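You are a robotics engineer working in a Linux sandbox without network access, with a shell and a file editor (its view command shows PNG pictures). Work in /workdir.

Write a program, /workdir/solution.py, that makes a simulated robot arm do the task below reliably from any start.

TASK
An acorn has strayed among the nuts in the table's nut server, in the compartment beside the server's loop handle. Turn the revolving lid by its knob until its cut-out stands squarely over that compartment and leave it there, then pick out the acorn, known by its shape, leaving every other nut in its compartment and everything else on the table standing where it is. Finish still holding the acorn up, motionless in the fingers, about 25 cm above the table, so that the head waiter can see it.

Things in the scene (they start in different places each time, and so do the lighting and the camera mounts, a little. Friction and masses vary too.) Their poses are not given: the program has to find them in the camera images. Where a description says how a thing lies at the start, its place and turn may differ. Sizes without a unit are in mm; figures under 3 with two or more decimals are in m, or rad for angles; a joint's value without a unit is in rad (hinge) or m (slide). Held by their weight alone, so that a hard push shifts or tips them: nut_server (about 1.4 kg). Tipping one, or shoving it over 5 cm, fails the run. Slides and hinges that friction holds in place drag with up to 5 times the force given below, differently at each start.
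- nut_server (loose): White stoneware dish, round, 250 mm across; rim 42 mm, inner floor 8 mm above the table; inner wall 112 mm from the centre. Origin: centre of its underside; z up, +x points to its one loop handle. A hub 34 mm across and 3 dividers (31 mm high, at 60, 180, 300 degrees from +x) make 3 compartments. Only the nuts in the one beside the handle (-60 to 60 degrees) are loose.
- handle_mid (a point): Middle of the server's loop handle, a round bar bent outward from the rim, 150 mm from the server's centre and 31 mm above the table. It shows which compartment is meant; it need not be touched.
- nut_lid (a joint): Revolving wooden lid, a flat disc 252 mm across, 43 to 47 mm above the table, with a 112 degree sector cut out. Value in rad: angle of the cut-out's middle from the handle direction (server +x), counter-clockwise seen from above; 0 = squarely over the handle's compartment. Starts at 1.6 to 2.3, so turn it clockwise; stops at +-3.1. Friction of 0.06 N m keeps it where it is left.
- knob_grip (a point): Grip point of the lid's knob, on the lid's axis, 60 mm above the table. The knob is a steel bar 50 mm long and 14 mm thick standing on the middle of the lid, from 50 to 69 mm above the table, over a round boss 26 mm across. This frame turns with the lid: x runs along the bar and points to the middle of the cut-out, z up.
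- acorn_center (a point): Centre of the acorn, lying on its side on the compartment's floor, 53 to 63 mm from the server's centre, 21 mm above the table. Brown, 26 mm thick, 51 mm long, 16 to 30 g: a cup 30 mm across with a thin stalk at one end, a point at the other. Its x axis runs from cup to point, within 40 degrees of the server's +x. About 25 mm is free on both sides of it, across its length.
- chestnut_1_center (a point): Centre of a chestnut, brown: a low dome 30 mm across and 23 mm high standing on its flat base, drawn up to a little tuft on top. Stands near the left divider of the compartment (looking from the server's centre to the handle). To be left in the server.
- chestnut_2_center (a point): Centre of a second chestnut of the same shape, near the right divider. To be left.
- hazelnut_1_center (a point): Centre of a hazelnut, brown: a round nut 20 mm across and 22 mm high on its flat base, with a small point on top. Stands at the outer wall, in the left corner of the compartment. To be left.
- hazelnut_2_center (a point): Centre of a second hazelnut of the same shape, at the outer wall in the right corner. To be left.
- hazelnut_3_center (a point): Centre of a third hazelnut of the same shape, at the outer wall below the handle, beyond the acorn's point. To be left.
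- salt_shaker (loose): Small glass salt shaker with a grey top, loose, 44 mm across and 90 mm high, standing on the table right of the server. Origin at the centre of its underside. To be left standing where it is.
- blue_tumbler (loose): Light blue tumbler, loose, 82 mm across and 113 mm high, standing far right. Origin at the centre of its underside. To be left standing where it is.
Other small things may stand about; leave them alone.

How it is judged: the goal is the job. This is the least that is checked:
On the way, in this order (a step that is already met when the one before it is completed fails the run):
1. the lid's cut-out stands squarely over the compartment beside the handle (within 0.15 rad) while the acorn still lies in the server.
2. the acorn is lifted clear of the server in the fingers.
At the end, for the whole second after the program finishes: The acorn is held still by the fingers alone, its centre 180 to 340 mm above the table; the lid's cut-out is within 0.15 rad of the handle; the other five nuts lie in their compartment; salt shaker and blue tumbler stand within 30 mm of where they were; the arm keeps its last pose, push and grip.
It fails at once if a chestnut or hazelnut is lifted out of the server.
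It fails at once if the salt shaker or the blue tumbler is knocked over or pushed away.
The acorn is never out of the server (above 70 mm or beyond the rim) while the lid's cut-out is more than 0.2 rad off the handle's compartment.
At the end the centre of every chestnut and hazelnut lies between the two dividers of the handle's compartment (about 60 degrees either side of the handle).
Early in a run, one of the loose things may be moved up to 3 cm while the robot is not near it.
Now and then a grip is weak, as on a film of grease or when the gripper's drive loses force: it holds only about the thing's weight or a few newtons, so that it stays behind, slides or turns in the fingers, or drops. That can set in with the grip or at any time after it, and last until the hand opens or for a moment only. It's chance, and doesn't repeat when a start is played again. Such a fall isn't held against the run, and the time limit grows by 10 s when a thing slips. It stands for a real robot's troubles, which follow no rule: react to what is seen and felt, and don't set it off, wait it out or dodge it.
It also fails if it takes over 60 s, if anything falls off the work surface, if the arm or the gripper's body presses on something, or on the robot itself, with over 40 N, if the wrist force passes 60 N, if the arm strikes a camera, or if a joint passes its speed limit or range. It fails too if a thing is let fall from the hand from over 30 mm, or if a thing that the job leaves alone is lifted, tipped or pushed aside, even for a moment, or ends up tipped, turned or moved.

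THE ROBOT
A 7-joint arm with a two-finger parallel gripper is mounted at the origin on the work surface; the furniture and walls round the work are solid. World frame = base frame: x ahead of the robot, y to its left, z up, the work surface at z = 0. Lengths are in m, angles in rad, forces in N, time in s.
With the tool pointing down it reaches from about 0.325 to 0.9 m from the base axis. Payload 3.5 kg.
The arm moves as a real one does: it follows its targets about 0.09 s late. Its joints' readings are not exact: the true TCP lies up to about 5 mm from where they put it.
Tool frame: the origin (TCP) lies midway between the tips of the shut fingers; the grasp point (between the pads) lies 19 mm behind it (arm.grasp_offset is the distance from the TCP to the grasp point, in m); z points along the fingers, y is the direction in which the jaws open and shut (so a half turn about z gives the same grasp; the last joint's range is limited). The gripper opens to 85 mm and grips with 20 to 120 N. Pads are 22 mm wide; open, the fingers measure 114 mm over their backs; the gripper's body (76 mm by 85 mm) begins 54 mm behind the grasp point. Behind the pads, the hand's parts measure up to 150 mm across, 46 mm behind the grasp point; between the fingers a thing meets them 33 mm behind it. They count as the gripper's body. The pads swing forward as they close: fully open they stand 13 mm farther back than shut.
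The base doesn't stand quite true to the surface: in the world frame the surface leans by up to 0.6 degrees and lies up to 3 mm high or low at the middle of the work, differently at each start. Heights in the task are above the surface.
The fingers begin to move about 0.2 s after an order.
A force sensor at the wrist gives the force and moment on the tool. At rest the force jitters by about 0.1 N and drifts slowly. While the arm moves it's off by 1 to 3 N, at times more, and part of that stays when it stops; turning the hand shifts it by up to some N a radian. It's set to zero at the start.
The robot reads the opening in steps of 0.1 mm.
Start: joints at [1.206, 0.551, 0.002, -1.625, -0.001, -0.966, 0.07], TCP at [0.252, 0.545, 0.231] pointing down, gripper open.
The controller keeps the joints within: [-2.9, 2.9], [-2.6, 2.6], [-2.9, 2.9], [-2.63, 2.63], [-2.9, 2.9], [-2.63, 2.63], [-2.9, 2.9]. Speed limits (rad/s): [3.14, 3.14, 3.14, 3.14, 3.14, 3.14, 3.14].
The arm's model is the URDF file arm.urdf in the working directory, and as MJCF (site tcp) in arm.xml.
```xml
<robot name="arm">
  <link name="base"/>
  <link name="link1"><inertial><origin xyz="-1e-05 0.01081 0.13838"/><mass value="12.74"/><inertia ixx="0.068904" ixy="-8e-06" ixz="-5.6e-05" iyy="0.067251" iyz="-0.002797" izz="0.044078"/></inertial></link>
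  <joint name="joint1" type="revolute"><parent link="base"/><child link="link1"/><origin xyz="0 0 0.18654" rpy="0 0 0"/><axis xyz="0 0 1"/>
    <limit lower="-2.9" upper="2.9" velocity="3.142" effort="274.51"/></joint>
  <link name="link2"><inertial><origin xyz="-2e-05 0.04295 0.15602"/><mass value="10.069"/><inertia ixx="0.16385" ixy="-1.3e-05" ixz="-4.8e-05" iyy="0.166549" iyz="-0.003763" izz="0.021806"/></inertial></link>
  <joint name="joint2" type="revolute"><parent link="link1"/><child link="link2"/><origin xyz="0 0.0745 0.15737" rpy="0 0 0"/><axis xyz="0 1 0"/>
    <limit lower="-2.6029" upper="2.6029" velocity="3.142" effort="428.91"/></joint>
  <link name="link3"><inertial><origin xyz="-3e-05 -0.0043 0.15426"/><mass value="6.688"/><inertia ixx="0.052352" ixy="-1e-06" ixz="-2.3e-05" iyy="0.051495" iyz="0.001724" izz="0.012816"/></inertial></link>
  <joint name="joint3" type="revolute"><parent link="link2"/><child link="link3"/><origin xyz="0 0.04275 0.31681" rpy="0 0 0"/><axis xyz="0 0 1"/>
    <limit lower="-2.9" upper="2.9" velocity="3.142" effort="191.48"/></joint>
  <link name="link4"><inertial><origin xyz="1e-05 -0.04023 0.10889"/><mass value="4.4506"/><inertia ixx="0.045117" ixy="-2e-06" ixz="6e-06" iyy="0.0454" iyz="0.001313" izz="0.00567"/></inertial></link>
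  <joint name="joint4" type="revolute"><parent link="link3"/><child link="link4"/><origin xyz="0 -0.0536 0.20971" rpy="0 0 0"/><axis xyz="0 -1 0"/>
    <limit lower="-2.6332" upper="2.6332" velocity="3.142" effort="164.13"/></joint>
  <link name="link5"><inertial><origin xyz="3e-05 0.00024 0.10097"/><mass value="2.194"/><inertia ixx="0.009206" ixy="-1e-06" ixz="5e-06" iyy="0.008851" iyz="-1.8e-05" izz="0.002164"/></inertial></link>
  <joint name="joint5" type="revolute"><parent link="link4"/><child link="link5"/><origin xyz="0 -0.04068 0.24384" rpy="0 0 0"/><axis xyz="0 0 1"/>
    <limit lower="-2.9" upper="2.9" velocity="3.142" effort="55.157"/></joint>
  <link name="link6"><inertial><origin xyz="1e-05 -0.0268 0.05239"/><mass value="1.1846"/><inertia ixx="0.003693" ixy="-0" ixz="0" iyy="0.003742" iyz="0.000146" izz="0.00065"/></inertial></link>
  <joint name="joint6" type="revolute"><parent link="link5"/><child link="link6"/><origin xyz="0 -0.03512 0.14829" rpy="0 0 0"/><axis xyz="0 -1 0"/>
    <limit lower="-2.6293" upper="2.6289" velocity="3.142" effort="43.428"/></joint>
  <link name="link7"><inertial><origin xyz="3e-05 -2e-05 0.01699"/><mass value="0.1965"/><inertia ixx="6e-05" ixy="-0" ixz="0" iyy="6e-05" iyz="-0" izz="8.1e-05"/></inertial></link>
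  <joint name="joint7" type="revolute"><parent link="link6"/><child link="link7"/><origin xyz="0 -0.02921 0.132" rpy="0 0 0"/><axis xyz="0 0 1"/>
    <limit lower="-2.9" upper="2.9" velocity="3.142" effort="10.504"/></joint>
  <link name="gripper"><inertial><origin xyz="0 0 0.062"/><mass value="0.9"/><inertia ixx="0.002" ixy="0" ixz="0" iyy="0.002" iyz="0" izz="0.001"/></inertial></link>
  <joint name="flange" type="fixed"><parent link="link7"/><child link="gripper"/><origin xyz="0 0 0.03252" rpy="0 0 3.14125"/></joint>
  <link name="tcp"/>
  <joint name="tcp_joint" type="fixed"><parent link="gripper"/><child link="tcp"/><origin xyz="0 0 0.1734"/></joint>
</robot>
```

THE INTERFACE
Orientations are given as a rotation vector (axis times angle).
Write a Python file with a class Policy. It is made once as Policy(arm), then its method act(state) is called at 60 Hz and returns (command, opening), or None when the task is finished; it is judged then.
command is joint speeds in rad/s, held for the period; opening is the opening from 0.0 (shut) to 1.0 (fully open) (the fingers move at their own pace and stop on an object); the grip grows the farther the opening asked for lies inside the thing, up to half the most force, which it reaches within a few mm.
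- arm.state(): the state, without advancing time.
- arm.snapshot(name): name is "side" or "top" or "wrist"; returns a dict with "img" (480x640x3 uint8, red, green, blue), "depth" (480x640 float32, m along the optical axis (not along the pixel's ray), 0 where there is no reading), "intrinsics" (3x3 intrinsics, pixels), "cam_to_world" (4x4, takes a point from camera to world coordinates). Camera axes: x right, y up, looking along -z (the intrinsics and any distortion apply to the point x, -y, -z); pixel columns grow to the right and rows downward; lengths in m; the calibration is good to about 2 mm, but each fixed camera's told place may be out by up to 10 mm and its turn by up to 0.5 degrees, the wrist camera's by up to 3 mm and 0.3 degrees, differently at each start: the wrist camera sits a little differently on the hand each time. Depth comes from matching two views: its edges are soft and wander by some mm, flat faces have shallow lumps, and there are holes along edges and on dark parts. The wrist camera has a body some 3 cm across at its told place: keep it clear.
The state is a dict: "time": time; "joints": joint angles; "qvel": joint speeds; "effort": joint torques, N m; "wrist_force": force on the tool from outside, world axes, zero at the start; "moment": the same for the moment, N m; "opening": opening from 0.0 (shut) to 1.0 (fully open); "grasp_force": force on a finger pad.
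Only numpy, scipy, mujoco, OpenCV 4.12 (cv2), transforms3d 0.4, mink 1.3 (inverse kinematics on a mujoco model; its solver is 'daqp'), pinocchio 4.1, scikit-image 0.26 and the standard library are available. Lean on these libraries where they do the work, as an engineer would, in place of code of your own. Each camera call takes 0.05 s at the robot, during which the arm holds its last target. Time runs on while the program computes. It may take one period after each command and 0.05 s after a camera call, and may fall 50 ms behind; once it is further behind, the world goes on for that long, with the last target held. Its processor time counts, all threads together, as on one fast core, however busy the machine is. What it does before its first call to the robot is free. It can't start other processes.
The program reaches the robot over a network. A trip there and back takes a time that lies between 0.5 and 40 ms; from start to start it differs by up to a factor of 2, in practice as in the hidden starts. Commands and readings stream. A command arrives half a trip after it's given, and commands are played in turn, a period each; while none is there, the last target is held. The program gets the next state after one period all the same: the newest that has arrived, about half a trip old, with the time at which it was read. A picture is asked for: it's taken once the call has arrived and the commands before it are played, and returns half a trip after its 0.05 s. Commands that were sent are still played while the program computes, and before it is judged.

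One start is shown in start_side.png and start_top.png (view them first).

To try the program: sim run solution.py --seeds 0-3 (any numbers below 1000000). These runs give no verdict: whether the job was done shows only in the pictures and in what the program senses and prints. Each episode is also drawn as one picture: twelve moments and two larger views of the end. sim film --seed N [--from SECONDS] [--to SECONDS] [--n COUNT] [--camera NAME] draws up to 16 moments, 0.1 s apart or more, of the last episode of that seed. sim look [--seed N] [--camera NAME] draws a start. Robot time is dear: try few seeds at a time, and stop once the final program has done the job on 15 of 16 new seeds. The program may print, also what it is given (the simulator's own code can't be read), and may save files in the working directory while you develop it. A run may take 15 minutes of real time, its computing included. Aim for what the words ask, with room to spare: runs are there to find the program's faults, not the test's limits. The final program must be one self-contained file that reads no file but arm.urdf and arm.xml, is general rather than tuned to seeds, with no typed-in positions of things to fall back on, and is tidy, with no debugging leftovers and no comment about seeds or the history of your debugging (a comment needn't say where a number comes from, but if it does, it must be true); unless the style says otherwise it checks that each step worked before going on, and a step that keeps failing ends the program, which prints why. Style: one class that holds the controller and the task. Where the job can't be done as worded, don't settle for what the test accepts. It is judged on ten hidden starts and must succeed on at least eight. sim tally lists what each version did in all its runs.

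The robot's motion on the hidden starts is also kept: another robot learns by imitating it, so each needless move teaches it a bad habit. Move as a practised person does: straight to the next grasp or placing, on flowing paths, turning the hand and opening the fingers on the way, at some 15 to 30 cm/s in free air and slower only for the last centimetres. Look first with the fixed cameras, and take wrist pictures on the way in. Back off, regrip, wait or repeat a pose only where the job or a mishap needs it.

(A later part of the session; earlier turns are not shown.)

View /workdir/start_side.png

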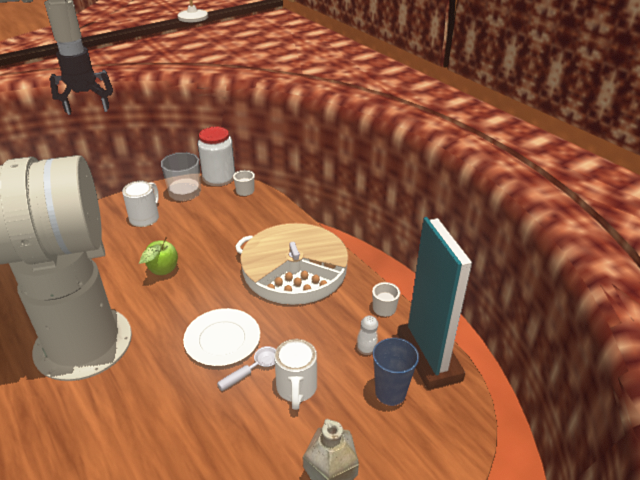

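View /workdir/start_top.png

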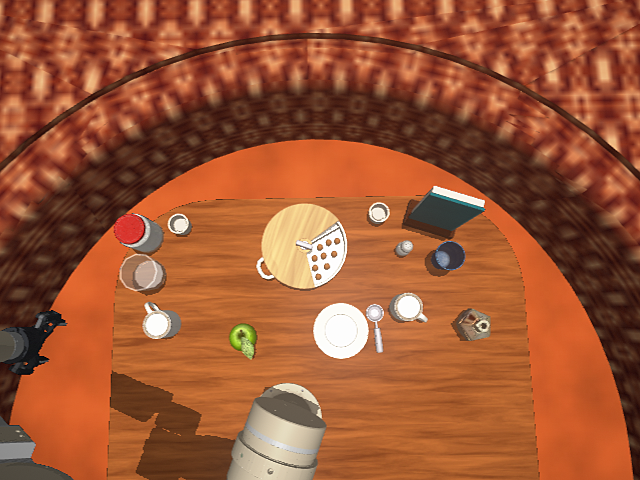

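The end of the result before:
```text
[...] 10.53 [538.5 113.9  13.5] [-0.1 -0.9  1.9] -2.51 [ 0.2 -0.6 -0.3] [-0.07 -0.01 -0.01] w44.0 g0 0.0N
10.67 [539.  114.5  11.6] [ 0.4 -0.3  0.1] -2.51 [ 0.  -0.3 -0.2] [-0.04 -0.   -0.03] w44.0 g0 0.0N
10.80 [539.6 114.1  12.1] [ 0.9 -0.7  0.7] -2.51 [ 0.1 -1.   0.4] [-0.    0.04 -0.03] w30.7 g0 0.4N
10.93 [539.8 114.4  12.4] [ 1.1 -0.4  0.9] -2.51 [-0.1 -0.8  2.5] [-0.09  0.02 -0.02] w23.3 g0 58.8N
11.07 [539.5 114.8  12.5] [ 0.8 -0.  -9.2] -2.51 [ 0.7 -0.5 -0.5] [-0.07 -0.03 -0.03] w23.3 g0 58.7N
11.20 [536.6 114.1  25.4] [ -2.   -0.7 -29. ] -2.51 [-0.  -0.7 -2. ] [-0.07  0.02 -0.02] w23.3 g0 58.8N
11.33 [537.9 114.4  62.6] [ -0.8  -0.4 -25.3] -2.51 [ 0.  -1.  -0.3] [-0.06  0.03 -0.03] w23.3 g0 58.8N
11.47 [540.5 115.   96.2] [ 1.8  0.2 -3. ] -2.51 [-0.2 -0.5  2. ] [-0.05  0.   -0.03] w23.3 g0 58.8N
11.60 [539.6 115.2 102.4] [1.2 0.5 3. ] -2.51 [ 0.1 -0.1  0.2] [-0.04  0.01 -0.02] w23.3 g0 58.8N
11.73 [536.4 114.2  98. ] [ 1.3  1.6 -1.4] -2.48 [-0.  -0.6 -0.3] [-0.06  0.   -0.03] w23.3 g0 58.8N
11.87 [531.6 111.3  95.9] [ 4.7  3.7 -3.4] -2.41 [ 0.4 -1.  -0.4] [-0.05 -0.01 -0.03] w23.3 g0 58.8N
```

```bash
cd /workdir; awk 'length>120' solution.py; grep -n -i "dbg\|seed\|pickle" solution.py; for c in $(grep -oP '^[A-Z_]+(?= =)' solution.py); do [ $(grep -cw $c solution.py) -lt 2 ] && echo unused $c; done
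cat > dev/mont.py <<'E'
import re,sys,cv2,numpy as np
I=[]
for sd,f in re.findall(r'seed (\d+) drawn, picture: (\S+)',open(sys.argv[1]).read()):
    im=cv2.resize(cv2.imread(f)[675:],None,fx=.8,fy=.8,interpolation=cv2.INTER_AREA);cv2.putText(im,sd,(5,45),0,1,(255,255,0),2);I.append(im)
cv2.imwrite('dev/a.png',np.vstack([np.hstack(I[i:i+2]) for i in range(0,len(I),2)]))
E
sim run solution.py --seeds 1000-1007 | sed 's/(forces smoothed.*limit)//' | tee dev/f1.txt; python3 dev/mont.py dev/f1.txt
```

View /workdir/dev/a.png

```text
seed 1000: ran (10.79 s)
  peaks : {'wrist_N': 8.38, 'joint_speed': 0.51}
  printed:
    The lid stands over the handle's compartment and the acorn is held up.
seed 1001: ran (10.92 s)
  peaks : {'wrist_N': 11.33, 'joint_speed': 0.51}
  printed:
    The lid stands over the handle's compartment and the acorn is held up.
seed 1002: ran (10.95 s)
  peaks : {'wrist_N': 8.58, 'joint_speed': 0.51}
  printed:
    The lid stands over the handle's compartment and the acorn is held up.
seed 1003: ran (10.73 s)
  peaks : {'wrist_N': 9.29, 'joint_speed': 0.51}
  printed:
    The lid stands over the handle's compartment and the acorn is held up.
seed 1004: ran (11.08 s)
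  peaks : {'wrist_N': 10.21, 'joint_speed': 0.51}
  printed:
    The lid stands over the handle's compartment and the acorn is held up.
seed 1005: ran (10.98 s)
  peaks : {'wrist_N': 8.49, 'joint_speed': 0.51}
  printed:
    The lid stands over the handle's compartment and the acorn is held up.
seed 1006: ran (11.09 s)
  peaks : {'wrist_N': 9.66, 'joint_speed': 0.51}
  printed:
    The lid stands over the handle's compartment and the acorn is held up.
seed 1007: ran (10.27 s)
  peaks : {'wrist_N': 7.16, 'joint_speed': 0.51}
  printed:
    The lid stands over the handle's compartment and the acorn is held up.
seed 1000 drawn, picture: /workdir/pics/film_60_1000.png
seed 1001 drawn, picture: /workdir/pics/film_60_1001.png
seed 1002 drawn, picture: /workdir/pics/film_60_1002.png
seed 1003 drawn, picture: /workdir/pics/film_60_1003.png
seed 1004 drawn, picture: /workdir/pics/film_60_1004.png
seed 1005 drawn, picture: /workdir/pics/film_60_1005.png
seed 1006 drawn, picture: /workdir/pics/film_60_1006.png
seed 1007 drawn, picture: /workdir/pics/film_60_1007.png
8 run
```

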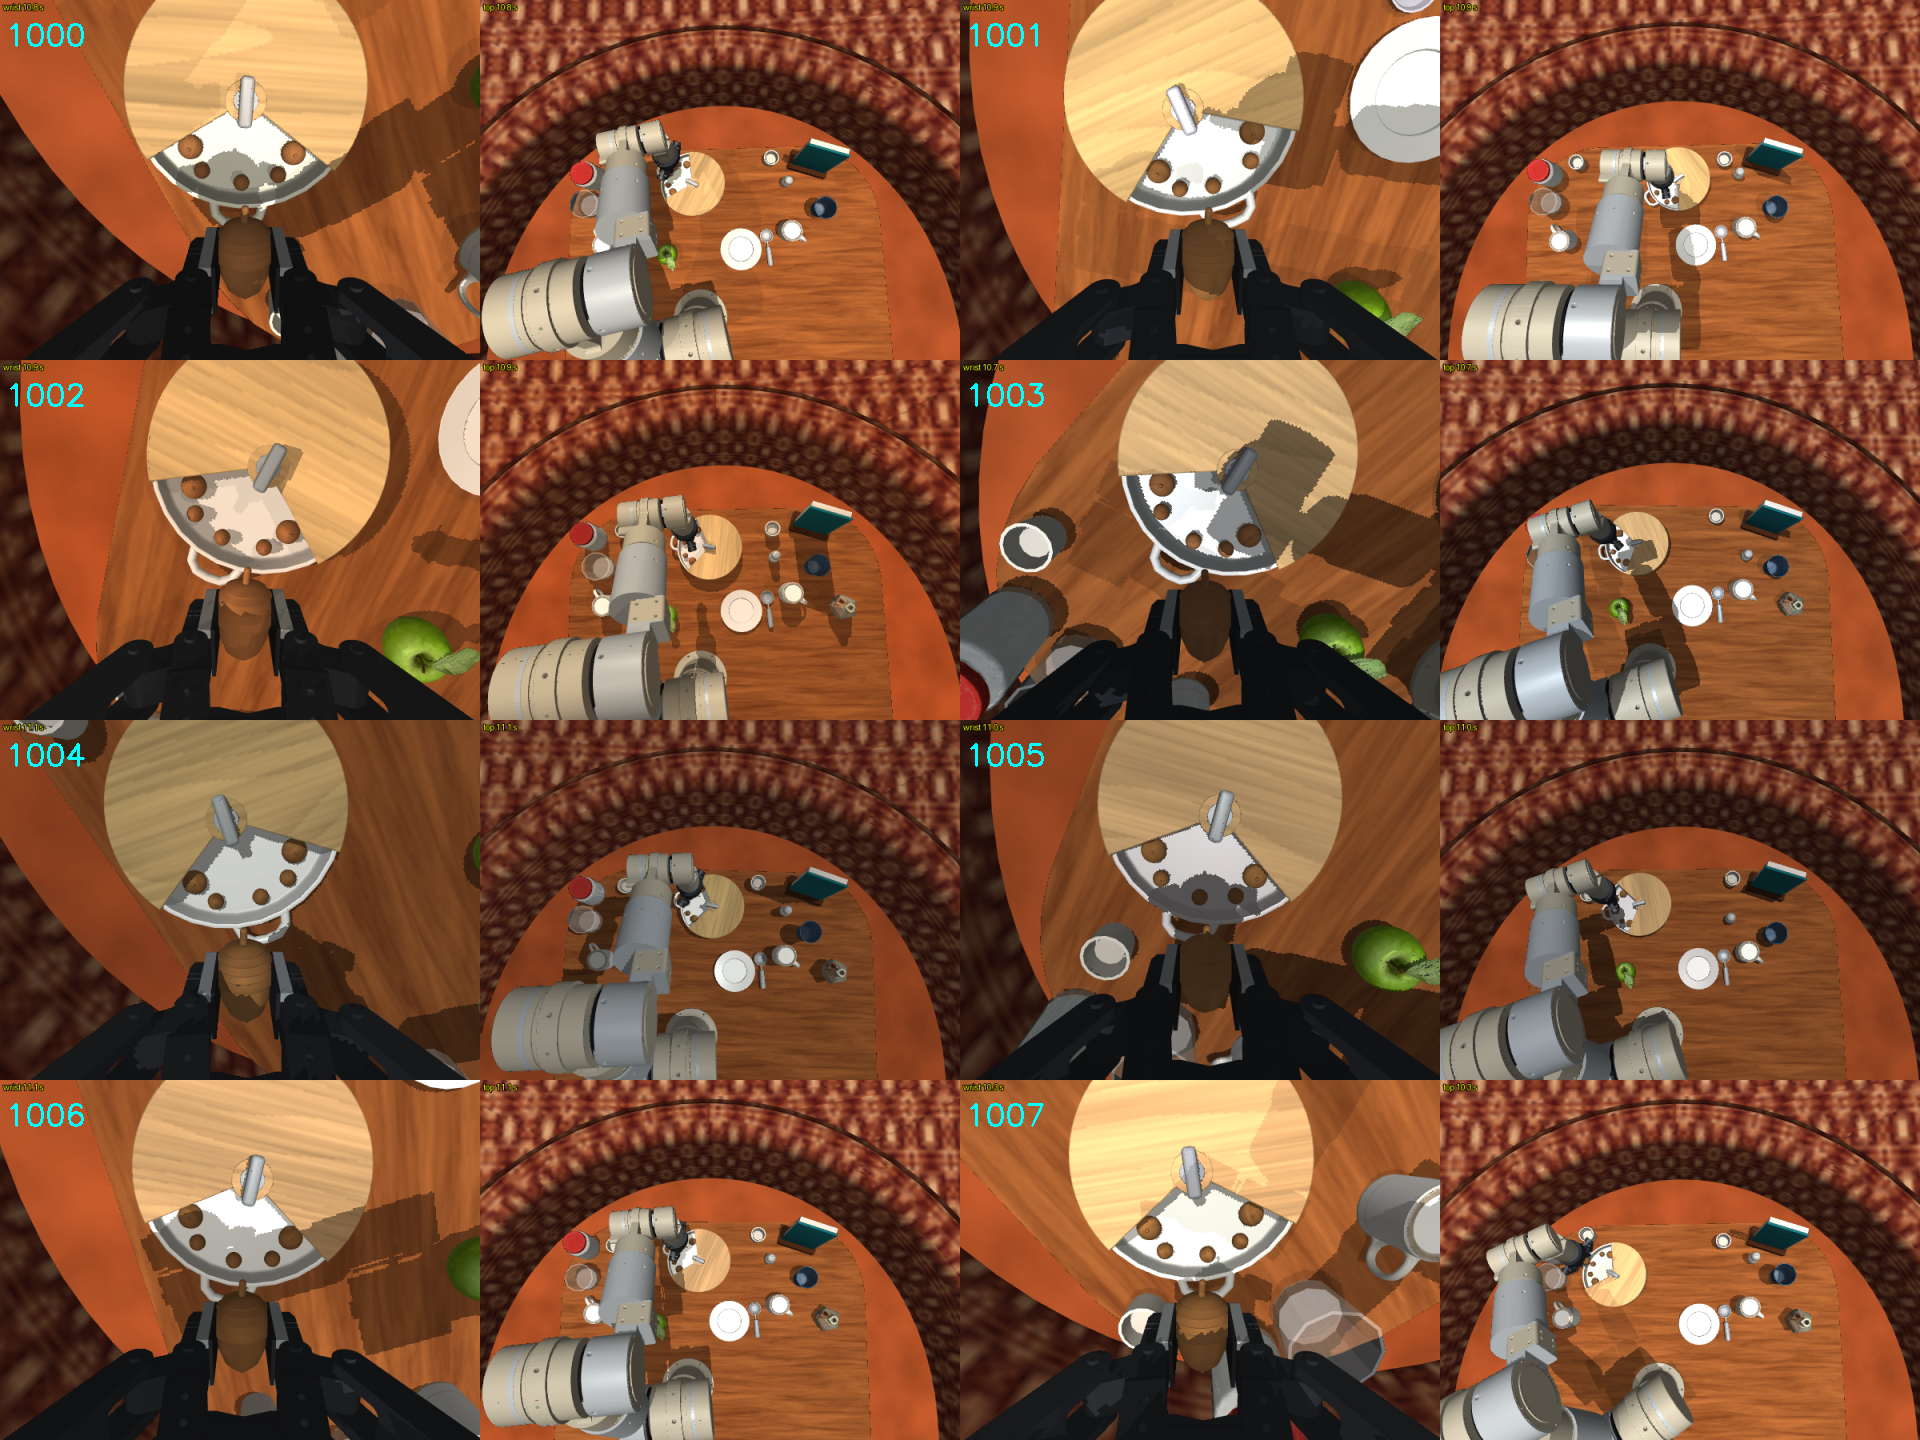

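```bash
cd /workdir; sim run solution.py --seeds 1008-1015 | sed 's/(forces smoothed.*limit)//' | tee dev/f2.txt; python3 dev/mont.py dev/f2.txt; sim tally | tail -8
```

View /workdir/dev/a.png

```text
seed 1008: ran (10.78 s)
  peaks : {'wrist_N': 7.46, 'joint_speed': 0.51}
  printed:
    The lid stands over the handle's compartment and the acorn is held up.
seed 1009: ran (11.16 s)
  peaks : {'wrist_N': 7.83, 'joint_speed': 0.51}
  printed:
    The lid stands over the handle's compartment and the acorn is held up.
seed 1010: ran (10.9 s)
  peaks : {'wrist_N': 11.59, 'joint_speed': 0.51}
  printed:
    The lid stands over the handle's compartment and the acorn is held up.
seed 1011: ran (10.76 s)
  peaks : {'wrist_N': 6.43, 'joint_speed': 0.51}
  printed:
    The lid stands over the handle's compartment and the acorn is held up.
seed 1012: ran (10.66 s)
  peaks : {'wrist_N': 8.45, 'joint_speed': 0.51}
  printed:
    The lid stands over the handle's compartment and the acorn is held up.
seed 1013: ran (11.18 s)
  peaks : {'wrist_N': 10.78, 'joint_speed': 0.51}
  printed:
    The lid stands over the handle's compartment and the acorn is held up.
seed 1014: ran (10.81 s)
  peaks : {'wrist_N': 9.93, 'joint_speed': 0.51}
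  printed:
    The lid stands over the handle's compartment and the acorn is held up.
seed 1015: ran (10.53 s)
  peaks : {'wrist_N': 7.13, 'joint_speed': 0.51}
  printed:
    The lid stands over the handle's compartment and the acorn is held up.
seed 1008 drawn, picture: /workdir/pics/film_68_1008.png
seed 1009 drawn, picture: /workdir/pics/film_68_1009.png
seed 1010 drawn, picture: /workdir/pics/film_68_1010.png
seed 1011 drawn, picture: /workdir/pics/film_68_1011.png
seed 1012 drawn, picture: /workdir/pics/film_68_1012.png
seed 1013 drawn, picture: /workdir/pics/film_68_1013.png
seed 1014 drawn, picture: /workdir/pics/film_68_1014.png
seed 1015 drawn, picture: /workdir/pics/film_68_1015.png
8 run
version 5, dev/logged.py: 5 runs, on seeds 10-14; peak wrist force 67 N, highest fall 159 mm, largest shift of a thing to be left alone 0 mm
version 6, dev/logged.py: 5 runs, on seeds 12-16; peak wrist force 0 N, highest fall 0 mm, largest shift of a thing to be left alone 0 mm
version 7, dev/logged.py: 5 runs, on seeds 12-16; peak wrist force 21 N, highest fall 164 mm, largest shift of a thing to be left alone 0 mm
version 8, dev/logged.py: 5 runs, on seeds 12-16; peak wrist force 65 N, highest fall 179 mm, largest shift of a thing to be left alone 0 mm
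version 9, dev/logged.py: 5 runs, on seeds 12-16; peak wrist force 15 N, highest fall 176 mm, largest shift of a thing to be left alone 0 mm
version 10, dev/logged.py: 5 runs, on seeds 12-16; peak wrist force 28 N, highest fall 176 mm, largest shift of a thing to be left alone 0 mm
version 11, dev/logged.py: 2 runs, on seeds 5-6; peak wrist force 11 N, highest fall 0 mm, largest shift of a thing to be left alone 0 mm
version 12, solution.py as it stands: 16 runs, on seeds 1000-1015; peak wrist force 12 N, highest fall 0 mm, largest shift of a thing to be left alone 0 mm
```

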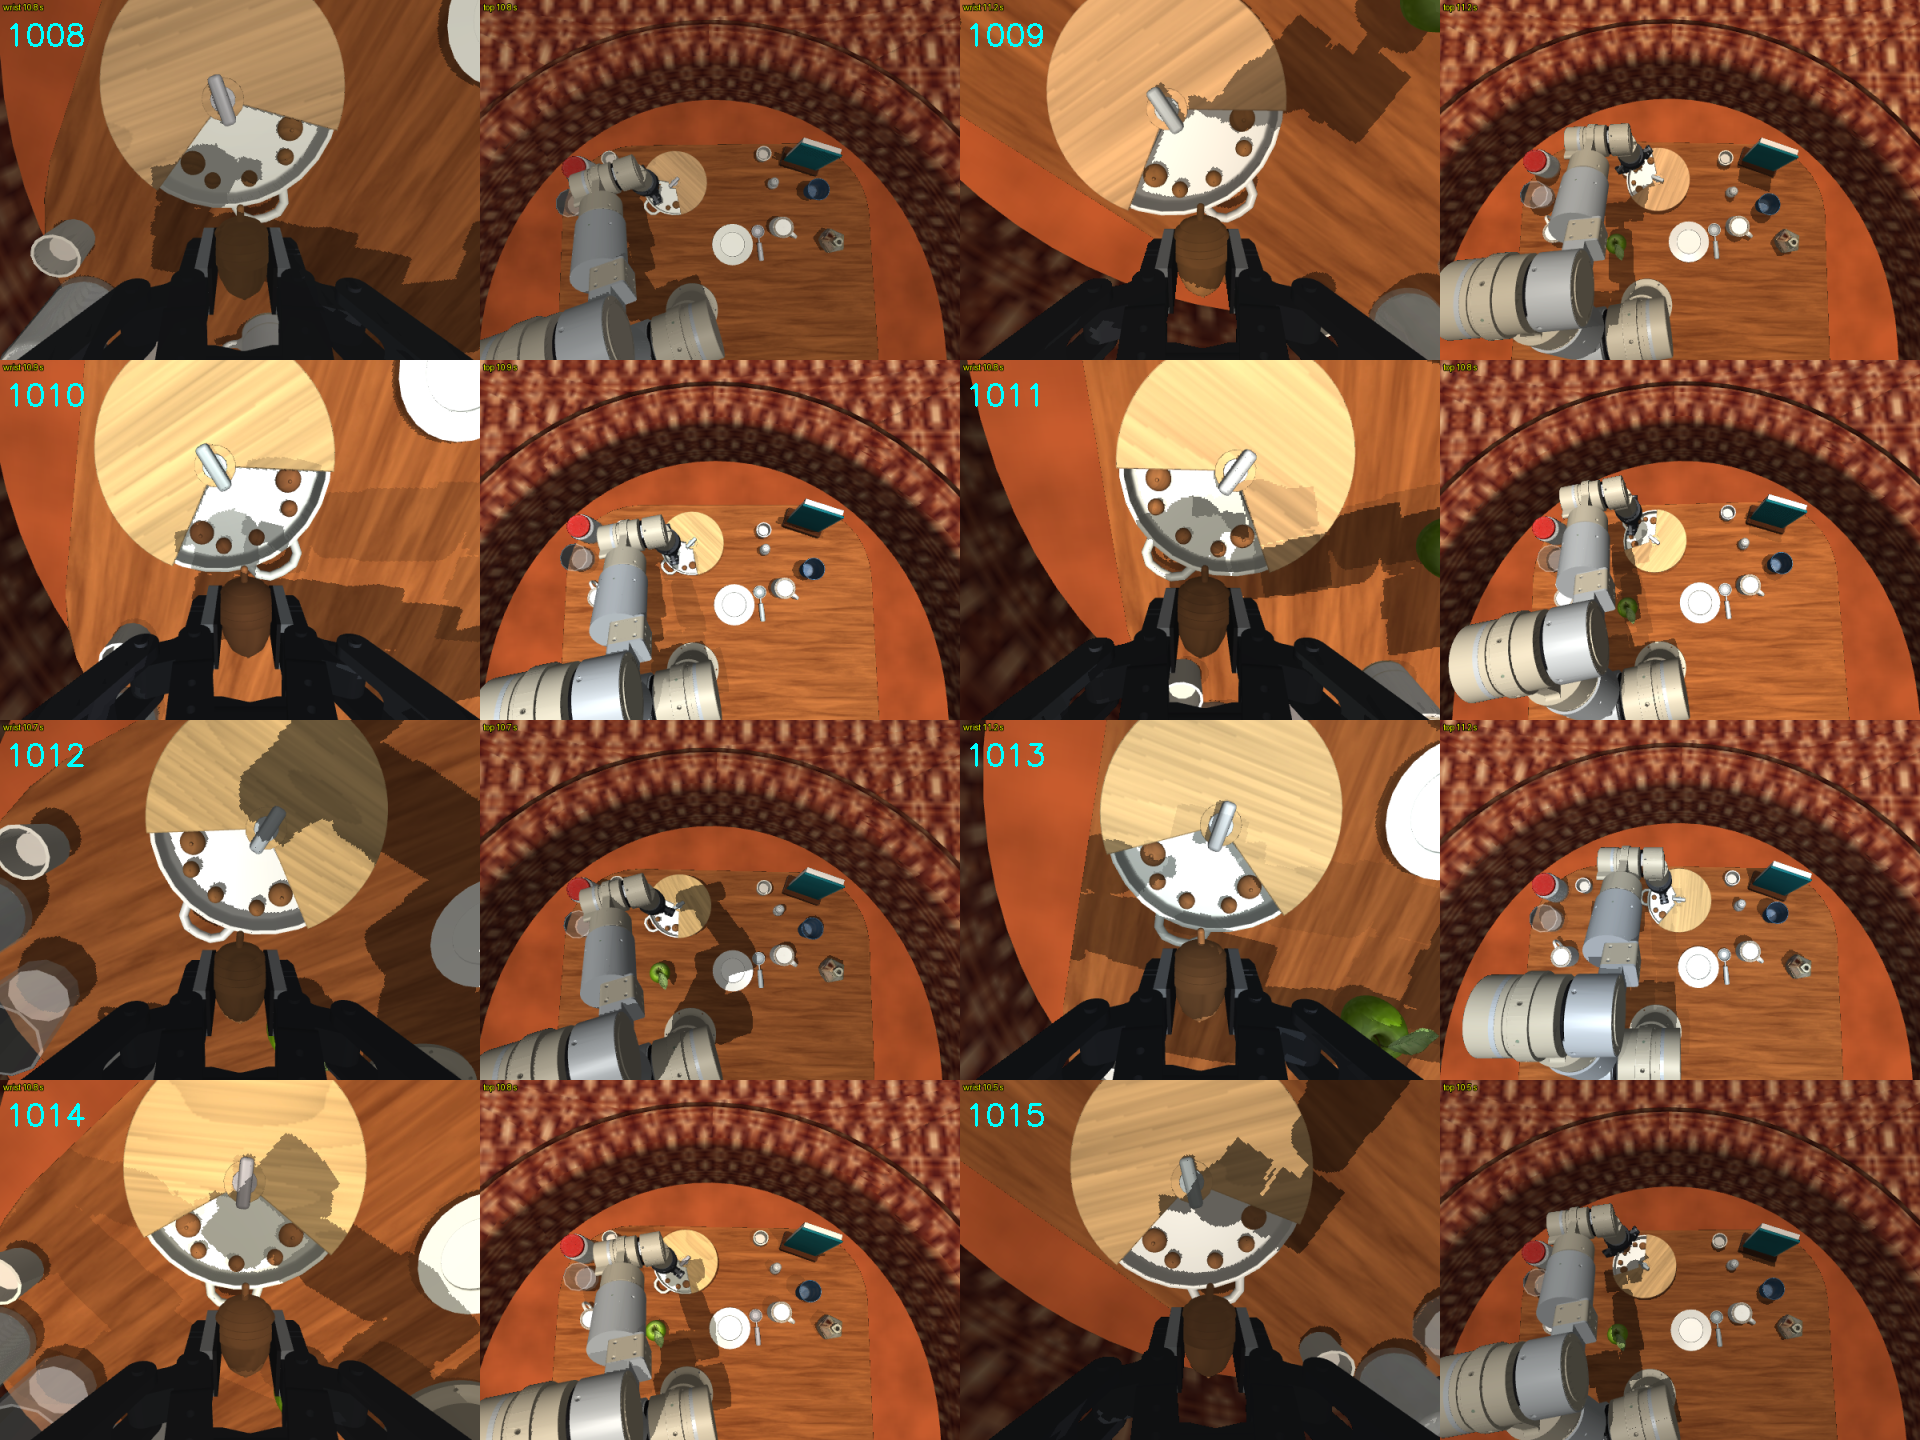

